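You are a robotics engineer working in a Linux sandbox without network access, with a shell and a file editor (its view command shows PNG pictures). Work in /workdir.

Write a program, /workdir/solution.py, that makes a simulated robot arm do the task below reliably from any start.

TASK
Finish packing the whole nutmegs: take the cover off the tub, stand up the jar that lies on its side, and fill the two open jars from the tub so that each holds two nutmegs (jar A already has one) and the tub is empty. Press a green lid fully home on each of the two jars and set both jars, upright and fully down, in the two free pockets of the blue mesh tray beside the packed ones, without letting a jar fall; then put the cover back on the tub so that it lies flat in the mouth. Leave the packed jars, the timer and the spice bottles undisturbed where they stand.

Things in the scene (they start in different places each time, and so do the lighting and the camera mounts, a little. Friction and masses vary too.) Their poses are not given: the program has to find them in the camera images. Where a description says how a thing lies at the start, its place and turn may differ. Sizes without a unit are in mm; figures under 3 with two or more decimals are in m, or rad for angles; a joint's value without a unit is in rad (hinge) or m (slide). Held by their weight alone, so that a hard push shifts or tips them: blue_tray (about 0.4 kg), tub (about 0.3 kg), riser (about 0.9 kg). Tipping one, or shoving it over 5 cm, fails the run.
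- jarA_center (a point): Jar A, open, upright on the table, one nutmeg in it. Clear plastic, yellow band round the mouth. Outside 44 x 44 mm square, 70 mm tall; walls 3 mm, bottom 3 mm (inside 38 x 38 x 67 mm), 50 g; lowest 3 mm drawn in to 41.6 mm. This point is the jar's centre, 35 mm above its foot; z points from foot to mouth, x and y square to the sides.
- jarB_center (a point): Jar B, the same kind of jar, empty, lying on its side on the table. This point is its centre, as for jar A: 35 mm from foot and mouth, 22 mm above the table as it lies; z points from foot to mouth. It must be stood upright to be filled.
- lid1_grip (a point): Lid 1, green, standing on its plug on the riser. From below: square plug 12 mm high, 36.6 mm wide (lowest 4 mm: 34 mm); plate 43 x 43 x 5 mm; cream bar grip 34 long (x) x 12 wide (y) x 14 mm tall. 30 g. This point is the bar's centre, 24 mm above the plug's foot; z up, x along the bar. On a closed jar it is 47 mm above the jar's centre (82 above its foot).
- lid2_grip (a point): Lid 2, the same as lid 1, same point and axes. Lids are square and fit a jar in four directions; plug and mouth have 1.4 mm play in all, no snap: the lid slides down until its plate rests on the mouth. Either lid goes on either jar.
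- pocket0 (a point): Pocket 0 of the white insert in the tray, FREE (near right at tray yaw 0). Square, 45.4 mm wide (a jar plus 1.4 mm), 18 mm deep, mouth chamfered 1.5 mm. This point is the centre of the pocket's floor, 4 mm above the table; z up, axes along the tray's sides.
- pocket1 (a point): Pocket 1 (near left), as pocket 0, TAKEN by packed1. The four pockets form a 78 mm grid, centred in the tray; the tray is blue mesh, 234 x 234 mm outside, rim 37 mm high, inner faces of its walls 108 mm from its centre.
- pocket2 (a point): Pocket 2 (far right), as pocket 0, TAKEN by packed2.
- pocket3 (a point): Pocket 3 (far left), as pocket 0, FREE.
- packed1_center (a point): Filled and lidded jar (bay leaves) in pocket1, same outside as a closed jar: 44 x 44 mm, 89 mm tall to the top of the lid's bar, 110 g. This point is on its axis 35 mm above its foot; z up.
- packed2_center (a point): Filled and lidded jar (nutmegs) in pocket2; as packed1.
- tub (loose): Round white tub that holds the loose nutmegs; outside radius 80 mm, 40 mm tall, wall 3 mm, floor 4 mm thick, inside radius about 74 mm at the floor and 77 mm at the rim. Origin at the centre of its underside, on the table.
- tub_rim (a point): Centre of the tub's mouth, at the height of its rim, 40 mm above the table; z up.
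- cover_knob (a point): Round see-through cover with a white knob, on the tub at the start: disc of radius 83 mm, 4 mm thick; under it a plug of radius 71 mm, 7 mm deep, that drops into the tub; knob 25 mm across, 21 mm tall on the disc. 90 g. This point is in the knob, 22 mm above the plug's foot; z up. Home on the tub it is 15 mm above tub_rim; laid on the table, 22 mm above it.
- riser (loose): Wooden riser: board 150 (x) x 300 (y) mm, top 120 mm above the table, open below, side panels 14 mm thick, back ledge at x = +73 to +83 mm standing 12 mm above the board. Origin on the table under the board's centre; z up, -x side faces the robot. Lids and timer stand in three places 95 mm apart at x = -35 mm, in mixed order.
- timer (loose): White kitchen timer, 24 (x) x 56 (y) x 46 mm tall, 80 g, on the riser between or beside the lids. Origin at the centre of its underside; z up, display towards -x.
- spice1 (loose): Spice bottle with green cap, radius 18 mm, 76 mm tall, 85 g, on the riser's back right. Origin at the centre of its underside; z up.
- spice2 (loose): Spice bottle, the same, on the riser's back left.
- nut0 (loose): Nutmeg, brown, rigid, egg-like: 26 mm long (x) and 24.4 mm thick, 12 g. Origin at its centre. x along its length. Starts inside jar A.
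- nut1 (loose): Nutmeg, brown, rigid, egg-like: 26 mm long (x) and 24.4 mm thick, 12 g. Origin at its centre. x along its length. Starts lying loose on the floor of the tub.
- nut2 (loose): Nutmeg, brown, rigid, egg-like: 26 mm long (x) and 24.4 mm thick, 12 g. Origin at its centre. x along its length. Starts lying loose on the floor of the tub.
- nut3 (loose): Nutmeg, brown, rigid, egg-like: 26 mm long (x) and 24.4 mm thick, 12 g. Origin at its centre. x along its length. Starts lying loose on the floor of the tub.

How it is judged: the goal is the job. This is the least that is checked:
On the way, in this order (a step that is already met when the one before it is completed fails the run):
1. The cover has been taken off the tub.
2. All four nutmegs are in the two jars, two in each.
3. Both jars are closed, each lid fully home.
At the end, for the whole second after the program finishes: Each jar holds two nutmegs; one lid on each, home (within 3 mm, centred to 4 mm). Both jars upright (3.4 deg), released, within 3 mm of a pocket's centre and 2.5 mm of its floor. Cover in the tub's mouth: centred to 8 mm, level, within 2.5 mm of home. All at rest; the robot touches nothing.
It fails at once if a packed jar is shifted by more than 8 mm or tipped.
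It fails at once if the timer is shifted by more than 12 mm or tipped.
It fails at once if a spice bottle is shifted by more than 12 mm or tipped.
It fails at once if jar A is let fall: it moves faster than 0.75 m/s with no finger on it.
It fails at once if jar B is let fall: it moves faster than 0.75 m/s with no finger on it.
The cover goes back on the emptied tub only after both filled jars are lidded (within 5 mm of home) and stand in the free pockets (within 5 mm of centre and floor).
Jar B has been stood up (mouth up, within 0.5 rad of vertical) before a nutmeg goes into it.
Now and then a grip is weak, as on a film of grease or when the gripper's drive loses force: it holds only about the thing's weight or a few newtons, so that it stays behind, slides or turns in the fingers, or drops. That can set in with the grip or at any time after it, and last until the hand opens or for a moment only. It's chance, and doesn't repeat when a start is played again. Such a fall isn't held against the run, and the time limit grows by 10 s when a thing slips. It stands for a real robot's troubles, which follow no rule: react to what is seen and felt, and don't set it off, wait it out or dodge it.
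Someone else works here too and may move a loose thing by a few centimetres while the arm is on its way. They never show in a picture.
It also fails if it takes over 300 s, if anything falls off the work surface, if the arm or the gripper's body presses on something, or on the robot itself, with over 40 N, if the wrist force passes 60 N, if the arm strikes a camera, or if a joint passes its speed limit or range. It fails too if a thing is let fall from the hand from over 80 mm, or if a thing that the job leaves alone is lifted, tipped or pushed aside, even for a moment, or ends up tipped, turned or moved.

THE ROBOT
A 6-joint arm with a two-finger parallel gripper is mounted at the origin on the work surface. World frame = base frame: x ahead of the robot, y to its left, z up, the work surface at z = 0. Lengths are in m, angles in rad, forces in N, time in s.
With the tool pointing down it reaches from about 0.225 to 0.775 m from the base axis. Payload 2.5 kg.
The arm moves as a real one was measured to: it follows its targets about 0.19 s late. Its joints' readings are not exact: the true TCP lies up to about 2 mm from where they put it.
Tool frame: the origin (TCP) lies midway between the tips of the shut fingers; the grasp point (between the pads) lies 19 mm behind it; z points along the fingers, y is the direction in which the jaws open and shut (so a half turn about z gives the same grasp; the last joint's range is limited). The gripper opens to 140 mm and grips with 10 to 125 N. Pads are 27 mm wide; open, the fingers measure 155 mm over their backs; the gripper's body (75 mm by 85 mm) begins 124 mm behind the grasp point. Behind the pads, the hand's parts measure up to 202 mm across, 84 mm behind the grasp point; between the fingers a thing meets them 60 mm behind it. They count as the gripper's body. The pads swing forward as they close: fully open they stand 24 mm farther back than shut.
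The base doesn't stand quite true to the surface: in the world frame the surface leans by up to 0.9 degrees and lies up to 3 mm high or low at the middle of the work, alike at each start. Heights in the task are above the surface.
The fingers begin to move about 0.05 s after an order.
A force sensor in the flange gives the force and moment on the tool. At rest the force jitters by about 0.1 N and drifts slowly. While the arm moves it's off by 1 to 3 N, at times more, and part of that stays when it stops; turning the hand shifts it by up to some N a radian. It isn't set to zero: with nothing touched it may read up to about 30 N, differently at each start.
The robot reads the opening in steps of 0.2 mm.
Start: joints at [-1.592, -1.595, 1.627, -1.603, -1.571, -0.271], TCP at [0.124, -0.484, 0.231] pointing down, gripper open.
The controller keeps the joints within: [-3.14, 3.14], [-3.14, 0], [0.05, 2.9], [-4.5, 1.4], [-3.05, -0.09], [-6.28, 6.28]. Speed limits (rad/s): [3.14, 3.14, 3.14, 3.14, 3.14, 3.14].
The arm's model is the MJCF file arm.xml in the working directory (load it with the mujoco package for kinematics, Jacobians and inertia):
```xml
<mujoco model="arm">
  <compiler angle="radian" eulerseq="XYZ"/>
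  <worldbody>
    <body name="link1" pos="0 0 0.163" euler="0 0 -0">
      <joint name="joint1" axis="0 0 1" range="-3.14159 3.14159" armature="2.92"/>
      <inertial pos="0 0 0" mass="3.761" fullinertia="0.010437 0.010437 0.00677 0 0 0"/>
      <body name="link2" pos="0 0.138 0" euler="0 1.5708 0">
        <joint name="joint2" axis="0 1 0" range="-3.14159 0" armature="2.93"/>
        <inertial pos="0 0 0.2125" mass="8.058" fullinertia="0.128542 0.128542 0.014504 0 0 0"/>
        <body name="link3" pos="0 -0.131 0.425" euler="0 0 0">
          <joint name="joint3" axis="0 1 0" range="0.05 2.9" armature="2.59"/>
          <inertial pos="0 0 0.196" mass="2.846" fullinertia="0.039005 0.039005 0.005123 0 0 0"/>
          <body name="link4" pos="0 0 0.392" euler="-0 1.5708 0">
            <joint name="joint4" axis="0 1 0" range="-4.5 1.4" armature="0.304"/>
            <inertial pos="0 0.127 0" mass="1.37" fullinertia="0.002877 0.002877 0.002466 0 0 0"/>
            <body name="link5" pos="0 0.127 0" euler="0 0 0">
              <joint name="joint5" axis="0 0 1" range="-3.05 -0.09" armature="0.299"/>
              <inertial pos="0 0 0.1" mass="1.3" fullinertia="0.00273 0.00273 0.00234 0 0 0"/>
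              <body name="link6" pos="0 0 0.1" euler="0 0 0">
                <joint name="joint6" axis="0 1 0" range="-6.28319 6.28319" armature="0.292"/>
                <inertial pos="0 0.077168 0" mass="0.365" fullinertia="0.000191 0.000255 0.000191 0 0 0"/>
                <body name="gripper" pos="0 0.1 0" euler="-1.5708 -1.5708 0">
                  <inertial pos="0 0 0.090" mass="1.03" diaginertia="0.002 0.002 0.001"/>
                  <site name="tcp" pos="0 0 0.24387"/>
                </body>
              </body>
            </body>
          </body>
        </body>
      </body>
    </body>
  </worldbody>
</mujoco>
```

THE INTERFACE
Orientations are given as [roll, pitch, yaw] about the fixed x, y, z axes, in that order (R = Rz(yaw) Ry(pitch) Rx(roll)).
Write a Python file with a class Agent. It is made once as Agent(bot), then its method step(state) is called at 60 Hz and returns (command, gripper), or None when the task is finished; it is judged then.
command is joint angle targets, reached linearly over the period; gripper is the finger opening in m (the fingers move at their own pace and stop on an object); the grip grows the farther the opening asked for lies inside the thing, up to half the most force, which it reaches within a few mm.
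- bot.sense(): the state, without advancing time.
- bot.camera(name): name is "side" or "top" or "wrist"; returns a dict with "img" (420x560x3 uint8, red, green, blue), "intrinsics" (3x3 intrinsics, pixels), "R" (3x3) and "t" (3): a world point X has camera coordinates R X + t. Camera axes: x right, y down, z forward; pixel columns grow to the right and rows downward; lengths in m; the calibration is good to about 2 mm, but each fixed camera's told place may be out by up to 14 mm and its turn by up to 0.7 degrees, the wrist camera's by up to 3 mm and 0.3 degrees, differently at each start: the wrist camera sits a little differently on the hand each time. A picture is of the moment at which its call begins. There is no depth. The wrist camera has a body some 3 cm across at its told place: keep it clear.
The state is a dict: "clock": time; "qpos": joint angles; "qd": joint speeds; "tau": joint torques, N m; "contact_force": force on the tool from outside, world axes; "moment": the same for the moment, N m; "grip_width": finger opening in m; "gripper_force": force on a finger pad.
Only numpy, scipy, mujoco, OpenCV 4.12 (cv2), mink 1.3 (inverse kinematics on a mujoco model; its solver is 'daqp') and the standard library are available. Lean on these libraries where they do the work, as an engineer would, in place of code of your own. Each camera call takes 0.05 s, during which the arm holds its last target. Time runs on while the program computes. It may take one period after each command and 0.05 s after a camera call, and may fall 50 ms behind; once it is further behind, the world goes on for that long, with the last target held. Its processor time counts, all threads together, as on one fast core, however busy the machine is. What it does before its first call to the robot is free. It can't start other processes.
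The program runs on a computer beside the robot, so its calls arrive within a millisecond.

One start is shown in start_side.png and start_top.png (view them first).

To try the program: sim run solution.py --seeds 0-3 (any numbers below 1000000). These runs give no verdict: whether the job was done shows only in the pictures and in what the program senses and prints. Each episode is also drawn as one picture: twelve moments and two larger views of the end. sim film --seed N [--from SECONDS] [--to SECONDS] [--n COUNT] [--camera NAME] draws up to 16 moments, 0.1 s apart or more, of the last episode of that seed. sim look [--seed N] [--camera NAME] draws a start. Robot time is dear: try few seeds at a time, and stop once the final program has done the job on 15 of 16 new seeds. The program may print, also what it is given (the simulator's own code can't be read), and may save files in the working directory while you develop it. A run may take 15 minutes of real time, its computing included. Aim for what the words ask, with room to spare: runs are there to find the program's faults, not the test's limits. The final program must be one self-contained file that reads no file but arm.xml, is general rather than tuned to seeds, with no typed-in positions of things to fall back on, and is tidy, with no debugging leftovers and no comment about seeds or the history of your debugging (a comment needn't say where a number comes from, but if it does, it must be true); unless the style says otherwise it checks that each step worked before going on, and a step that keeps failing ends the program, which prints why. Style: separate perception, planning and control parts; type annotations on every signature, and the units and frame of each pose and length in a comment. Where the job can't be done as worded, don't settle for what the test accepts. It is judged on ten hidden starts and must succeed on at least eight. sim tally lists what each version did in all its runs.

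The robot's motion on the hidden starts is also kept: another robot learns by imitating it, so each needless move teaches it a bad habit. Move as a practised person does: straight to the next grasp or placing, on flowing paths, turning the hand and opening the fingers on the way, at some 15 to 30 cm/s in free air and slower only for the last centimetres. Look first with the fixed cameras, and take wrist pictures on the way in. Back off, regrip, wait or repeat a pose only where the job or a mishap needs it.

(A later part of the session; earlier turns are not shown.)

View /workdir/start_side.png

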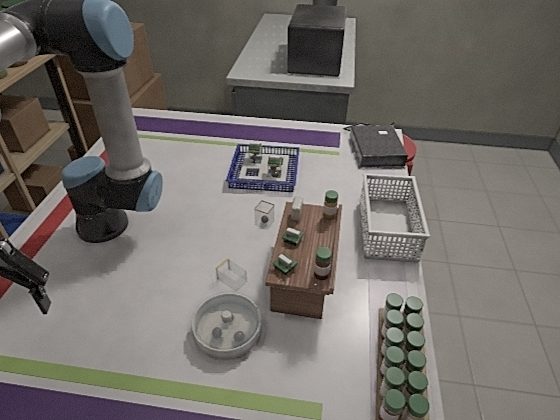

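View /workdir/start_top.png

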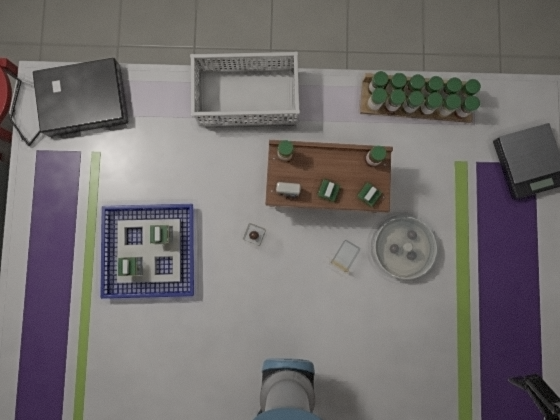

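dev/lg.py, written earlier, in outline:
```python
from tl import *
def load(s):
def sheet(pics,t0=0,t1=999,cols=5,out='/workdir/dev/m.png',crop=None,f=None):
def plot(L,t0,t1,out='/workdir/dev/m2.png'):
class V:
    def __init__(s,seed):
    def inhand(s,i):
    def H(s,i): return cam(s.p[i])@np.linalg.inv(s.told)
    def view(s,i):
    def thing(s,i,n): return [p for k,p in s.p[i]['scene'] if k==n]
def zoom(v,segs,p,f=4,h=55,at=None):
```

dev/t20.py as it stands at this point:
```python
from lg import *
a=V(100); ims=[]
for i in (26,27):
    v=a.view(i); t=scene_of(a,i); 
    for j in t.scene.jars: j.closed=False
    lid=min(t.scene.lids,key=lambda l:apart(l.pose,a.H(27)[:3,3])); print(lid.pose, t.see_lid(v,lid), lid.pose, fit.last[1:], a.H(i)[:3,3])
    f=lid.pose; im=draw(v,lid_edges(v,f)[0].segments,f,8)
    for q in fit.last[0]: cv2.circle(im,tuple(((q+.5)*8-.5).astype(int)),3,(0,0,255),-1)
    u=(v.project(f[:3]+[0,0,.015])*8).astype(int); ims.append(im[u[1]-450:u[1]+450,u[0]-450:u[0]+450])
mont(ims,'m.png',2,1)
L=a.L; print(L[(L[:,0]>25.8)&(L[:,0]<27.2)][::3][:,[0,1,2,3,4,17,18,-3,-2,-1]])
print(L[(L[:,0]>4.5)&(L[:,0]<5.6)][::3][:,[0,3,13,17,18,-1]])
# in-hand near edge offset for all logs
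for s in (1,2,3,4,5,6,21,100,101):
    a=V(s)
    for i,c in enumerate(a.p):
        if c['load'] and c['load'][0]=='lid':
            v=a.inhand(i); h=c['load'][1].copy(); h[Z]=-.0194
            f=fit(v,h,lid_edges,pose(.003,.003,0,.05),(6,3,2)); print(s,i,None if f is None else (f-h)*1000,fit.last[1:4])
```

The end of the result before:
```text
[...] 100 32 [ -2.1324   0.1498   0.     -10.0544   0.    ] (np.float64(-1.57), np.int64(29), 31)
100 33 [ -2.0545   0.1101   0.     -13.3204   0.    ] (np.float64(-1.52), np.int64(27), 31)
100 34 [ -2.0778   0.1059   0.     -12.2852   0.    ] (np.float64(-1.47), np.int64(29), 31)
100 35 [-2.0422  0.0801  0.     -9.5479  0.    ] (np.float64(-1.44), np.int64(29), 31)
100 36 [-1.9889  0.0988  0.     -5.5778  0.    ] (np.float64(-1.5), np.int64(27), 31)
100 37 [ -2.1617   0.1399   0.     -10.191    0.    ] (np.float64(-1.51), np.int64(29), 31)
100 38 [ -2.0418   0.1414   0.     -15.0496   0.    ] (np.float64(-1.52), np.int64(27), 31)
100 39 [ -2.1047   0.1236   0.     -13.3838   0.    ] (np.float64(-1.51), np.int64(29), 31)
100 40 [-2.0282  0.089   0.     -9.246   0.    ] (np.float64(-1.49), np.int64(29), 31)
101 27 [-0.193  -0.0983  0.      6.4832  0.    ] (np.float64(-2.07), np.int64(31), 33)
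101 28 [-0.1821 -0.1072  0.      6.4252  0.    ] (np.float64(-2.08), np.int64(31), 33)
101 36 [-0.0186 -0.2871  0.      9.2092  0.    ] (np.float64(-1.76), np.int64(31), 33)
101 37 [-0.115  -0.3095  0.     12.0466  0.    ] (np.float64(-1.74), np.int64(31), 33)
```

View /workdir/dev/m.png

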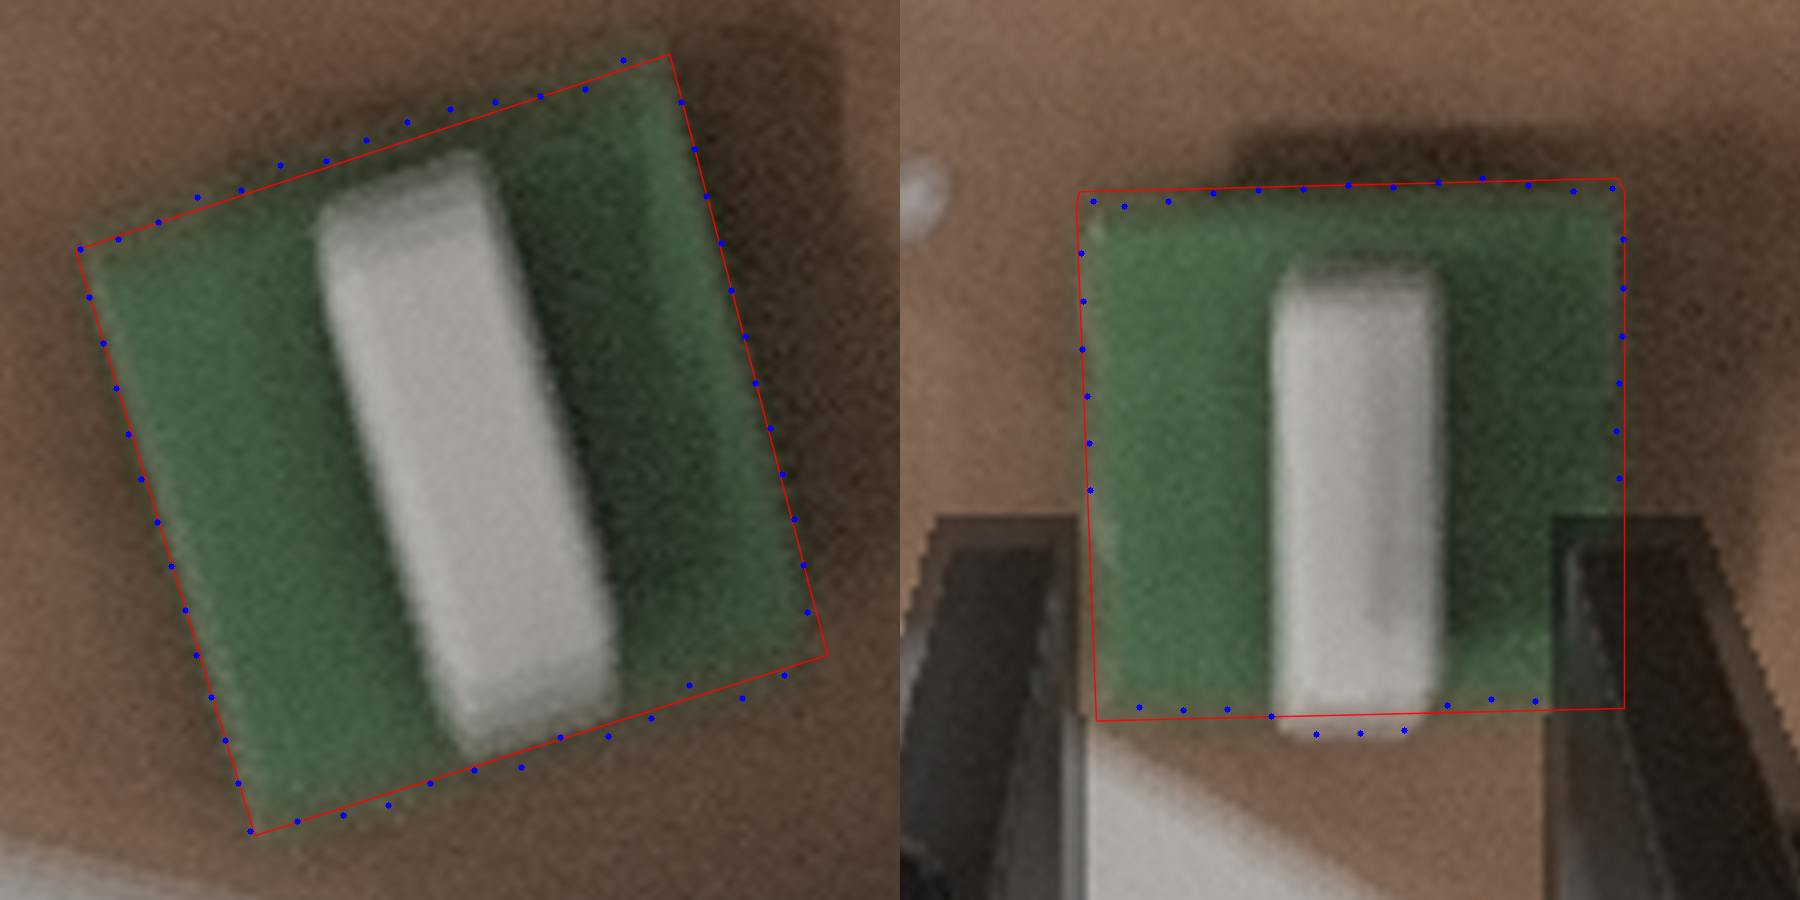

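```bash
cd /workdir/dev; cat > t21.py <<'E'
from lg import *
exec(open('c_plan.py').read())
R=Robot()
rows=[]
taus=[0,.004,.008,.012,.016,.02]
def viewat(a,i,tau):
    c=a.p[i]; q=np.array(c['st']['qpos']); qd=np.array(c['st']['qd'])
    v=a.inhand(i); v.rebase(a.H(i)@np.linalg.inv(R.hand(q))@R.hand(q-qd*tau)); return v
for s in (1,2,3,4,5,21,100,101):
    a=V(s)
    for i,c in enumerate(a.p):
        if c['load'] and c['load'][0]=='lid' and not a.p[i-1]['load']:
            v=a.inhand(i); h=c['load'][1].copy(); h[Z]=-.0194
            f=fit(v,h,lid_edges,pose(.003,.003,0,.05),(6,3,2))
            L=a.L; k=np.flatnonzero((L[:,0]>a.p[i-1]['st']['clock'])&(L[:,18]>5))[0]; hd=L[k,1:6]
            truth=compose(hd,pose(f[X],0,f[Z]))
            for j in (i-2,i-1):
                out=[]
                for tau in taus:
                    g=LID.find(viewat(a,j,tau),pose(*truth[:2],.12,truth[YAW]),.02)
                    out.append([np.nan]*2 if g is None else relative(truth,g)[:2]*1000)
                out=np.array(out); rows.append(out); print(s,j,out[:,0].round(1),out[:,1].round(1), np.abs(a.H(j)-R.hand(np.array(a.p[j]['st']['qpos']))).max().round(5))
rows=np.array(rows); print(np.sqrt(np.nanmean(rows[::2]**2,axis=0)).T,np.sqrt(np.nanmean(rows[1::2]**2,axis=0)).T,np.nanmean(rows[1::2],axis=0).T)
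E
python t21.py
```

```text
Traceback (most recent call last):
  File "/workdir/dev/t21.py", line 2, in <module>
    exec(open('c_plan.py').read())
    ~~~~^^^^^^^^^^^^^^^^^^^^^^^^^^
  File "<string>", line 10, in <module>
  File "<string>", line 16, in Solid
NameError: name 'Solid' is not defined
```

```bash
cd /workdir/dev; sed -i "s/exec(open('c_plan.py').read())/exec('from __future__ import annotations\\\\n'+open('c_plan.py').read().replace('\"arm.xml\"','\"..\/arm.xml\"'))/" t21.py; python t21.py
```

```text
1 27 [ 0.1 -0.9 -1.8 -2.8 -3.7 -4.7] [0.3 0.5 0.8 1.  1.2 1.4] 3e-05
1 28 [ 0.5 -0.1 -0.8 -1.4 -2.  -2.7] [ 0.  -0.1 -0.2 -0.3 -0.4 -0.4] 6e-05
1 35 [ 0.4  0.2  0.1 -0.  -0.2 -0.3] [0.4 1.5 2.6 3.7 4.8 6. ] 4e-05
1 36 [-0.1 -0.3 -0.6 -0.9 -1.1 -1.4] [0.1 0.6 1.1 1.6 2.1 2.7] 4e-05
2 25 [ 0.2 -0.3 -0.9 -1.5 -2.  -2.6] [ 0.5  0.  -0.5 -1.  -1.5 -2. ] 0.00013
2 26 [ 0.5 -0.  -0.5 -1.1 -1.6 -2.2] [ 0.  -0.1 -0.2 -0.3 -0.4 -0.5] 7e-05
2 34 [-0.3 -0.   0.5  0.8  8.1  1.6] [-0.8  0.3  1.3  2.3  3.3  4.4] 3e-05
2 35 [-0.1 -0.2 -0.4 -0.5 -0.5 -0.7] [-0.   0.1  0.4  0.7  0.8  1. ] 5e-05
3 24 [-0.8 -1.5 -2.2 -2.9 -3.7 -4.5] [0.4 1.  1.7 2.3 3.  3.7] 7e-05
3 25 [-0.3 -0.9 -1.5 -2.1 -2.7 -3.3] [0.  0.2 0.4 0.6 0.8 1. ] 7e-05
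3 33 [0.4 0.7 0.9 1.1 1.4 1.6] [0.5 1.6 2.7 3.8 4.9 6. ] 0.00012
3 34 [-0.1 -0.2 -0.2 -0.3 -0.3 -0.3] [0.  0.5 0.9 1.3 1.8 2.2] 5e-05
4 24 [ 0.1 -0.6 -1.3 -2.  -2.6 -3.4] [0.6 1.4 2.3 3.1 4.  4.8] 1e-05
4 25 [ 0.2 -0.4 -0.9 -1.4 -2.  -2.5] [0.  0.4 0.8 1.2 1.5 1.9] 6e-05
4 34 [0.8 1.  1.3 1.6 1.9 2.1] [0.5 1.6 2.6 3.7 4.8 5.9] 4e-05
4 35 [ 0.2  0.1  0.1  0.   0.  -0. ] [0.  0.5 1.  1.5 1.9 2.4] 0.00012
5 24 [ 0.2 -0.3 -0.8 -1.3 -1.9 -2.4] [0.4 1.3 2.3 3.2 4.1 5. ] 2e-05
5 25 [ 0.  -0.4 -0.7 -1.1 -1.5 -1.9] [0.  0.5 1.  1.4 1.9 2.4] 0.00014
5 33 [ 0.5  0.2 -0.1 -0.5 -0.8 -1.1] [0.5 1.5 2.6 3.6 4.7 5.7] 6e-05
5 34 [ 0.1 -0.2 -0.6 -0.9 -1.3 -1.6] [0.1 0.5 1.  1.4 1.9 2.3] 0.00017
21 27 [-0.4 -0.9 -1.4 -1.9 -2.5 -3. ] [-0.1 -0.4 -0.7 -1.  -1.2 -1.5] 0.0001
21 28 [-0.1 -0.5 -0.9 -1.3 -1.7 -2.1] [-0.   0.   0.   0.1  0.1  0. ] 4e-05
21 36 [0.6 0.5 0.4 0.3 0.3 0.2] [0.1 1.2 2.3 3.4 4.5 5.6] 4e-05
21 37 [ 0.  -0.2 -0.4 -0.6 -0.9 -1.1] [-0.1  0.2  0.4  0.5  0.6  0.8] 7e-05
100 26 [ 2.5  1.6  0.7 -0.  -0.9 -1.8] [0.8 1.1 1.3 1.5 1.7 2. ] 6e-05
100 27 [ 2.   1.4  0.9  0.4 -0.2 -0.7] [0.1 0.4 0.7 0.9 1.2 1.5] 0.00011
101 25 [-0.1 -0.8 -1.5 -2.1 -2.8 -3.5] [0.4 0.8 1.1 1.5 1.8 2.1] 8e-05
101 26 [ 0.2 -0.4 -0.9 -1.5 -2.1 -2.7] [-0.  -0.1  0.  -0.2 -0.2 -0.3] 8e-05
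101 34 [0.4 0.8 1.1 1.5 1.8 2.2] [-0.   1.   2.1  3.2  4.2  5.3] 9e-05
101 35 [ 0.1 -0.1 -0.1 -0.2 -0.3 -0.4] [-0.1  0.3  0.6  0.9  1.2  1.6] 9e-05
[[0.7637 0.8083 1.1614 1.6241 2.9631 2.6495]
 [0.4752 1.13   1.9341 2.7626 3.5931 4.4331]] [[0.5629 0.5017 0.7325 1.0701 1.4497 1.8457]
 [0.0542 0.3548 0.6742 0.9952 1.3097 1.6426]] [[ 0.2023 -0.1558 -0.5104 -0.8563 -1.2118 -1.5711]
 [ 0.0143  0.2641  0.5212  0.7495  0.9945  1.2385]]
```

```bash
cd /workdir/dev; cat > t20.py <<'E'
from lg import *
ims=[]
for s,i in ((100,28),(100,32),(101,27),(5,26)):
    a=V(s); v=a.inhand(i); v.visible[:]=1; h=pose(z=-.0194)
    bar=box_corners((-.017,-.006,.017),(.017,.006,.031)); segs=np.concatenate([loop(square(.0215,.017)),loop(square(.0215,.012))[3:],loop(bar[[1,3,7,5]])])
    im=zoom(v,segs,h,8,55,at=np.array([0,0,0.])); ims.append(np.clip(im*1.6,0,255).astype(np.uint8))
mont(ims,'m.png',2,1)
E
python t20.py; cd ..; sim film --seed 100 --from 26.2 --to 28.6 --n 12 --camera side
```

View /workdir/dev/m.png

```text
picture: /workdir/pics/part_0_100.png
```

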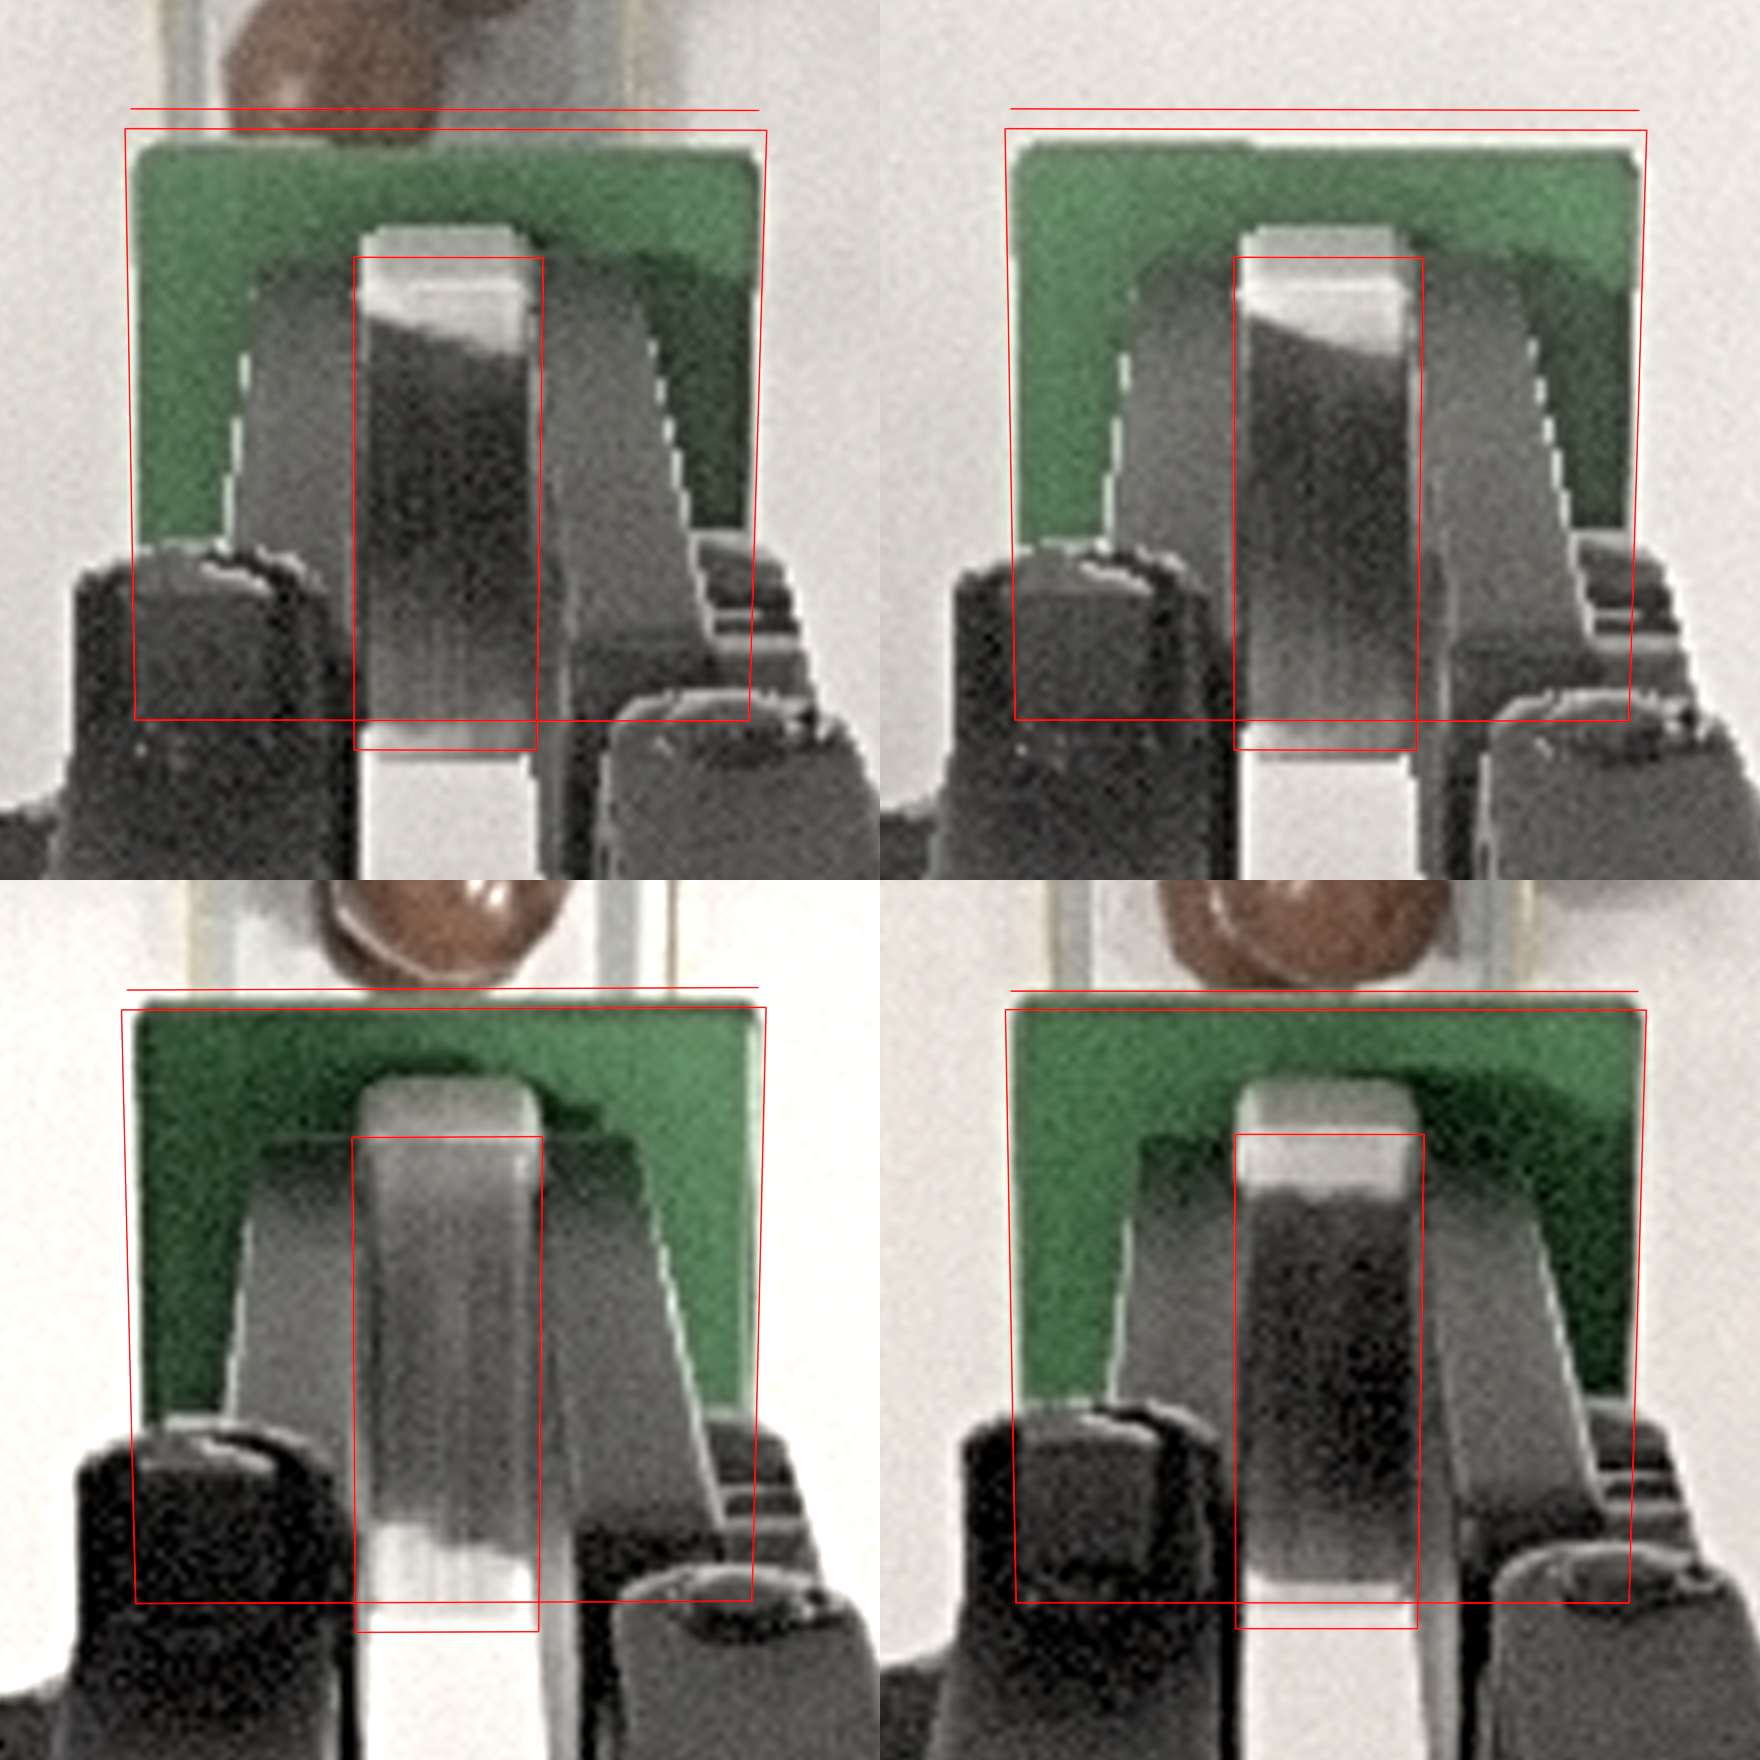

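```bash
cd /workdir/dev; cat > t22.py <<'E'
exec(open('t21.py').read().split('for s in (1,2')[0])
taus=np.arange(-.008,.025,.004)
for s in (1,2,3,4,5,6,7,21,100,101):
    a=V(s); res=[]
    for name in ('jar A','jar B'):
      est=[]
      for i,c in enumerate(a.p):
        if c['name']=='wrist' and c['scene'] and 13<c['st']['clock']<(33 if s==100 else 26) and not(s==21 and c['st']['clock']<17):
            p=a.thing(i,name)[0]
            if abs(p[TILT])>.1 or apart(p,a.H(i)[:3,3])>.11 or (c['load'] and c['load'][0]!='nutmeg' and s!=100): continue
            v=viewat(a,i,0); f=STANDING_JAR.find(v,p,.015)
            if f is None: continue
            o=[fit(viewat(a,i,t),f,band_edges,ON_SUPPORT,(12,5,3,2)) for t in taus]
            if all(x is not None for x in o): est.append([x[:2] for x in o])
      est=np.array(est)
      if len(est)>2: res.append(est-np.median(est,axis=0))
    r=np.linalg.norm(np.concatenate(res),axis=2)*1000
    print(s,len(r),np.mean(np.minimum(r,3),axis=0).round(2),'bright',np.median(a.p[0]['img']))
E
python t22.py
```

```text
1 5 [1.12 0.63 0.09 0.62 1.1  1.33 1.56 1.79 1.87] bright 102.0
2 11 [1.11 0.79 0.51 0.48 0.75 1.21 1.48 1.66 1.79] bright 108.0
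3 9 [0.82 0.42 0.24 0.62 1.05 1.49 1.88 2.07 2.12] bright 97.0
4 13 [1.31 0.74 0.3  0.68 1.26 1.62 1.99 2.17 2.25] bright 107.0
5 11 [0.89 0.49 0.25 0.49 0.87 1.27 1.58 1.82 1.92] bright 100.0
Traceback (most recent call last):
  File "/workdir/dev/t22.py", line 17, in <module>
    r=np.linalg.norm(np.concatenate(res),axis=2)*1000
                     ~~~~~~~~~~~~~~^^^^^
ValueError: need at least one array to concatenate
```

```bash
cd /workdir/dev; sed -i 's/(1,2,3,4,5,6,7,21,100,101)/(7,21,100,101)/' t22.py; python t22.py; python - <<'E'
from lg import *
a=V(100); print({k:type(v) for k,v in a.p[3].items()}, a.p[3]['st'].keys())
ims=[]
for s,idx in ((100,(26,13,21)),(101,(25,12,20)),(5,(24,11,19))):
    a=V(s)
    for i in idx: ims.append(a.p[i]['img'][:260])
mont(ims,'m.png',3,1.13)
E
```

View /workdir/dev/m.png

```text
7 12 [0.76 0.45 0.4  0.67 1.   1.27 1.47 1.57 1.61] bright 101.0
21 6 [0.52 0.27 0.42 0.75 1.09 1.38 1.49 1.59 1.68] bright 96.0
100 23 [1.22 1.04 0.87 0.7  0.57 0.52 0.63 0.82 1.03] bright 99.0
101 11 [0.91 0.5  0.27 0.59 1.   1.41 1.73 1.94 2.08] bright 124.0
{'img': <class 'numpy.ndarray'>, 'intrinsics': <class 'numpy.ndarray'>, 'R': <class 'numpy.ndarray'>, 't': <class 'numpy.ndarray'>, 'name': <class 'str'>, 'st': <class 'dict'>, 'load': <class 'NoneType'>, 'scene': <class 'list'>} dict_keys(['clock', 'qpos', 'qd', 'tau', 'contact_force', 'moment', 'gripper_force', 'grip_width'])
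```

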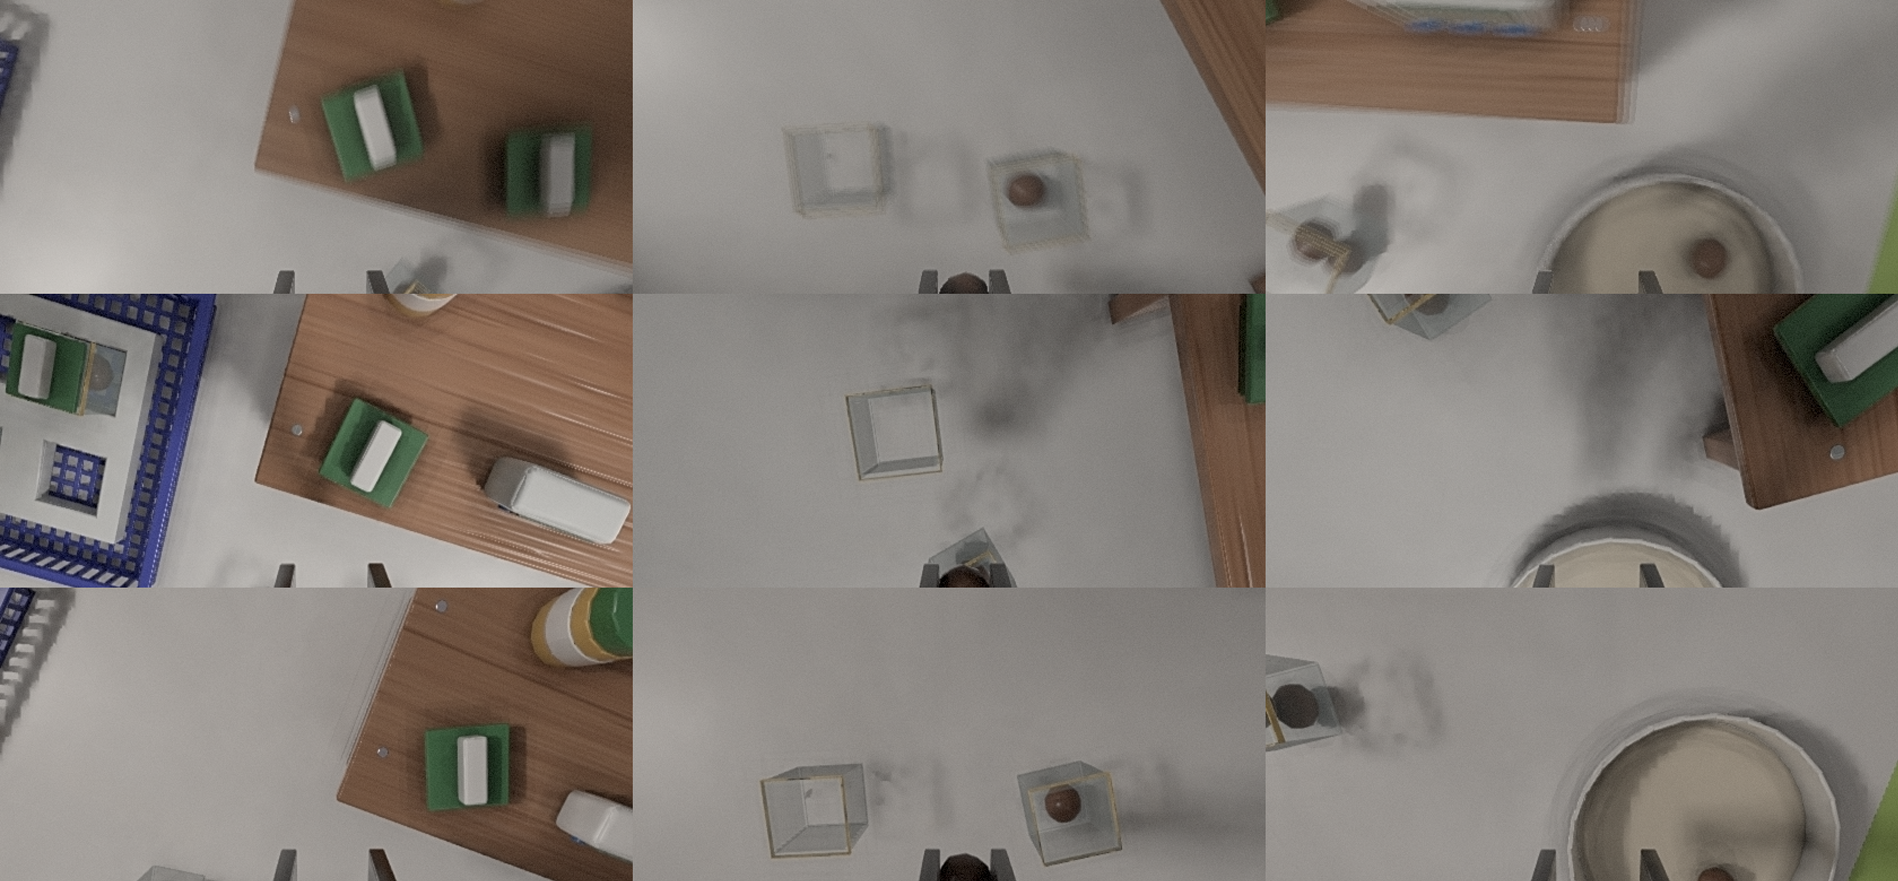

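```bash
cd /workdir/dev; cat > t20.py <<'E'
from lg import *
p,L=load(19); sheet(p,5,10,4); print(L[(L[:,0]>8.3)&(L[:,0]<9.6)][::4][:,[0,1,2,3,4,5,17,18,19]]); print(p[-1]['scene'],p[-1]['load'])
E
python t20.py
```

View /workdir/dev/m.png

```text
[[ 8.3167  0.4891 -0.0391  0.0117 -0.8323 -0.384   0.0429 36.6965  0.0416]
 [ 8.3833  0.4891 -0.039   0.0118 -0.8322 -0.384   0.0429 36.6925  0.0416]
 [ 8.45    0.489  -0.039   0.0117 -0.8321 -0.3838  0.0429 36.6918  0.0416]
 [ 8.5167  0.489  -0.039   0.0117 -0.8322 -0.3838  0.0429 36.6929  0.0416]
 [ 8.5833  0.489  -0.039   0.0117 -0.8322 -0.3839  0.0429 36.6928  0.0416]
 [ 8.65    0.489  -0.039   0.0117 -0.8322 -0.3838  0.0429 36.6935  0.0416]
 [ 8.7167  0.489  -0.039   0.0117 -0.8321 -0.3838  0.0429 36.6945  0.0416]
 [ 8.7833  0.489  -0.039   0.0118 -0.8323 -0.3838  0.0429 36.6946  0.0416]
 [ 8.85    0.4888 -0.039   0.0126 -0.8322 -0.3835  0.0429 36.695   0.0416]
 [ 8.9167  0.4888 -0.0391  0.0159 -0.8324 -0.3831  0.0429 36.6952  0.0416]
 [ 8.9833  0.4887 -0.039   0.0227 -0.8327 -0.3812  0.0429 36.6555  0.0416]
 [ 9.05    0.4886 -0.0386  0.0324 -0.8368 -0.3676  0.0429 36.6329  0.0416]
 [ 9.1167  0.4882 -0.0374  0.0439 -0.8474 -0.334   0.0439  5.4342  0.0416]
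 [ 9.1833  0.4862 -0.0348  0.0558 -0.8632 -0.2861  0.043  29.3367  0.0416]
 [ 9.25    0.4832 -0.0315  0.0658 -0.8788 -0.2418  0.0429 33.9491  0.0416]
 [ 9.3167  0.4809 -0.0293  0.071  -0.8874 -0.2188  0.0429 33.943   0.0416]
 [ 9.3833  0.4795 -0.0285  0.0718 -0.8896 -0.2124  0.0429 33.9494  0.0416]
 [ 9.5     0.4786 -0.028   0.0717 -0.8898 -0.2108  0.0429 33.9521  0.0416]
 [ 9.5667  0.4785 -0.028   0.0716 -0.8898 -0.2109  0.0429 33.9532  0.0416]]
[('tray', array([ 0.4878,  0.3038,  0.    , -0.1047,  0.    ])), ('riser', array([ 0.6578, -0.1052,  0.    ,  0.    ,  0.    ])), ('timer', array([ 0.6228, -0.2002,  0.12  ,  0.    ,  0.    ])), ('tub', array([ 0.3919, -0.2471,  0.    ,  0.    ,  0.    ])), ('cover', array([ 0.2319, -0.3671,  0.    ,  0.    ,  0.    ])), ('jar A', array([0.4848, 0.0668, 0.035 , 0.    , 0.    ])), ('jar B', array([ 0.4829, -0.0323,  0.022 , -0.8322, -1.5708])), ('lid', array([ 0.6228, -0.1072,  0.12  ,  0.1309,  0.    ])), ('lid', array([ 0.6228, -0.0142,  0.12  , -0.3927,  0.    ])), ('nutmeg', array([ 0.4169, -0.2633,  0.0165,  0.    ,  0.    ])), ('nutmeg', array([ 0.3661, -0.2702,  0.0165,  0.    ,  0.    ])), ('nutmeg', array([ 0.394 , -0.2224,  0.0165,  0.    ,  0.    ]))] ('jar B', array([-0.0049,  0.    ,  0.0182,  0.    , -0.9662]))
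```

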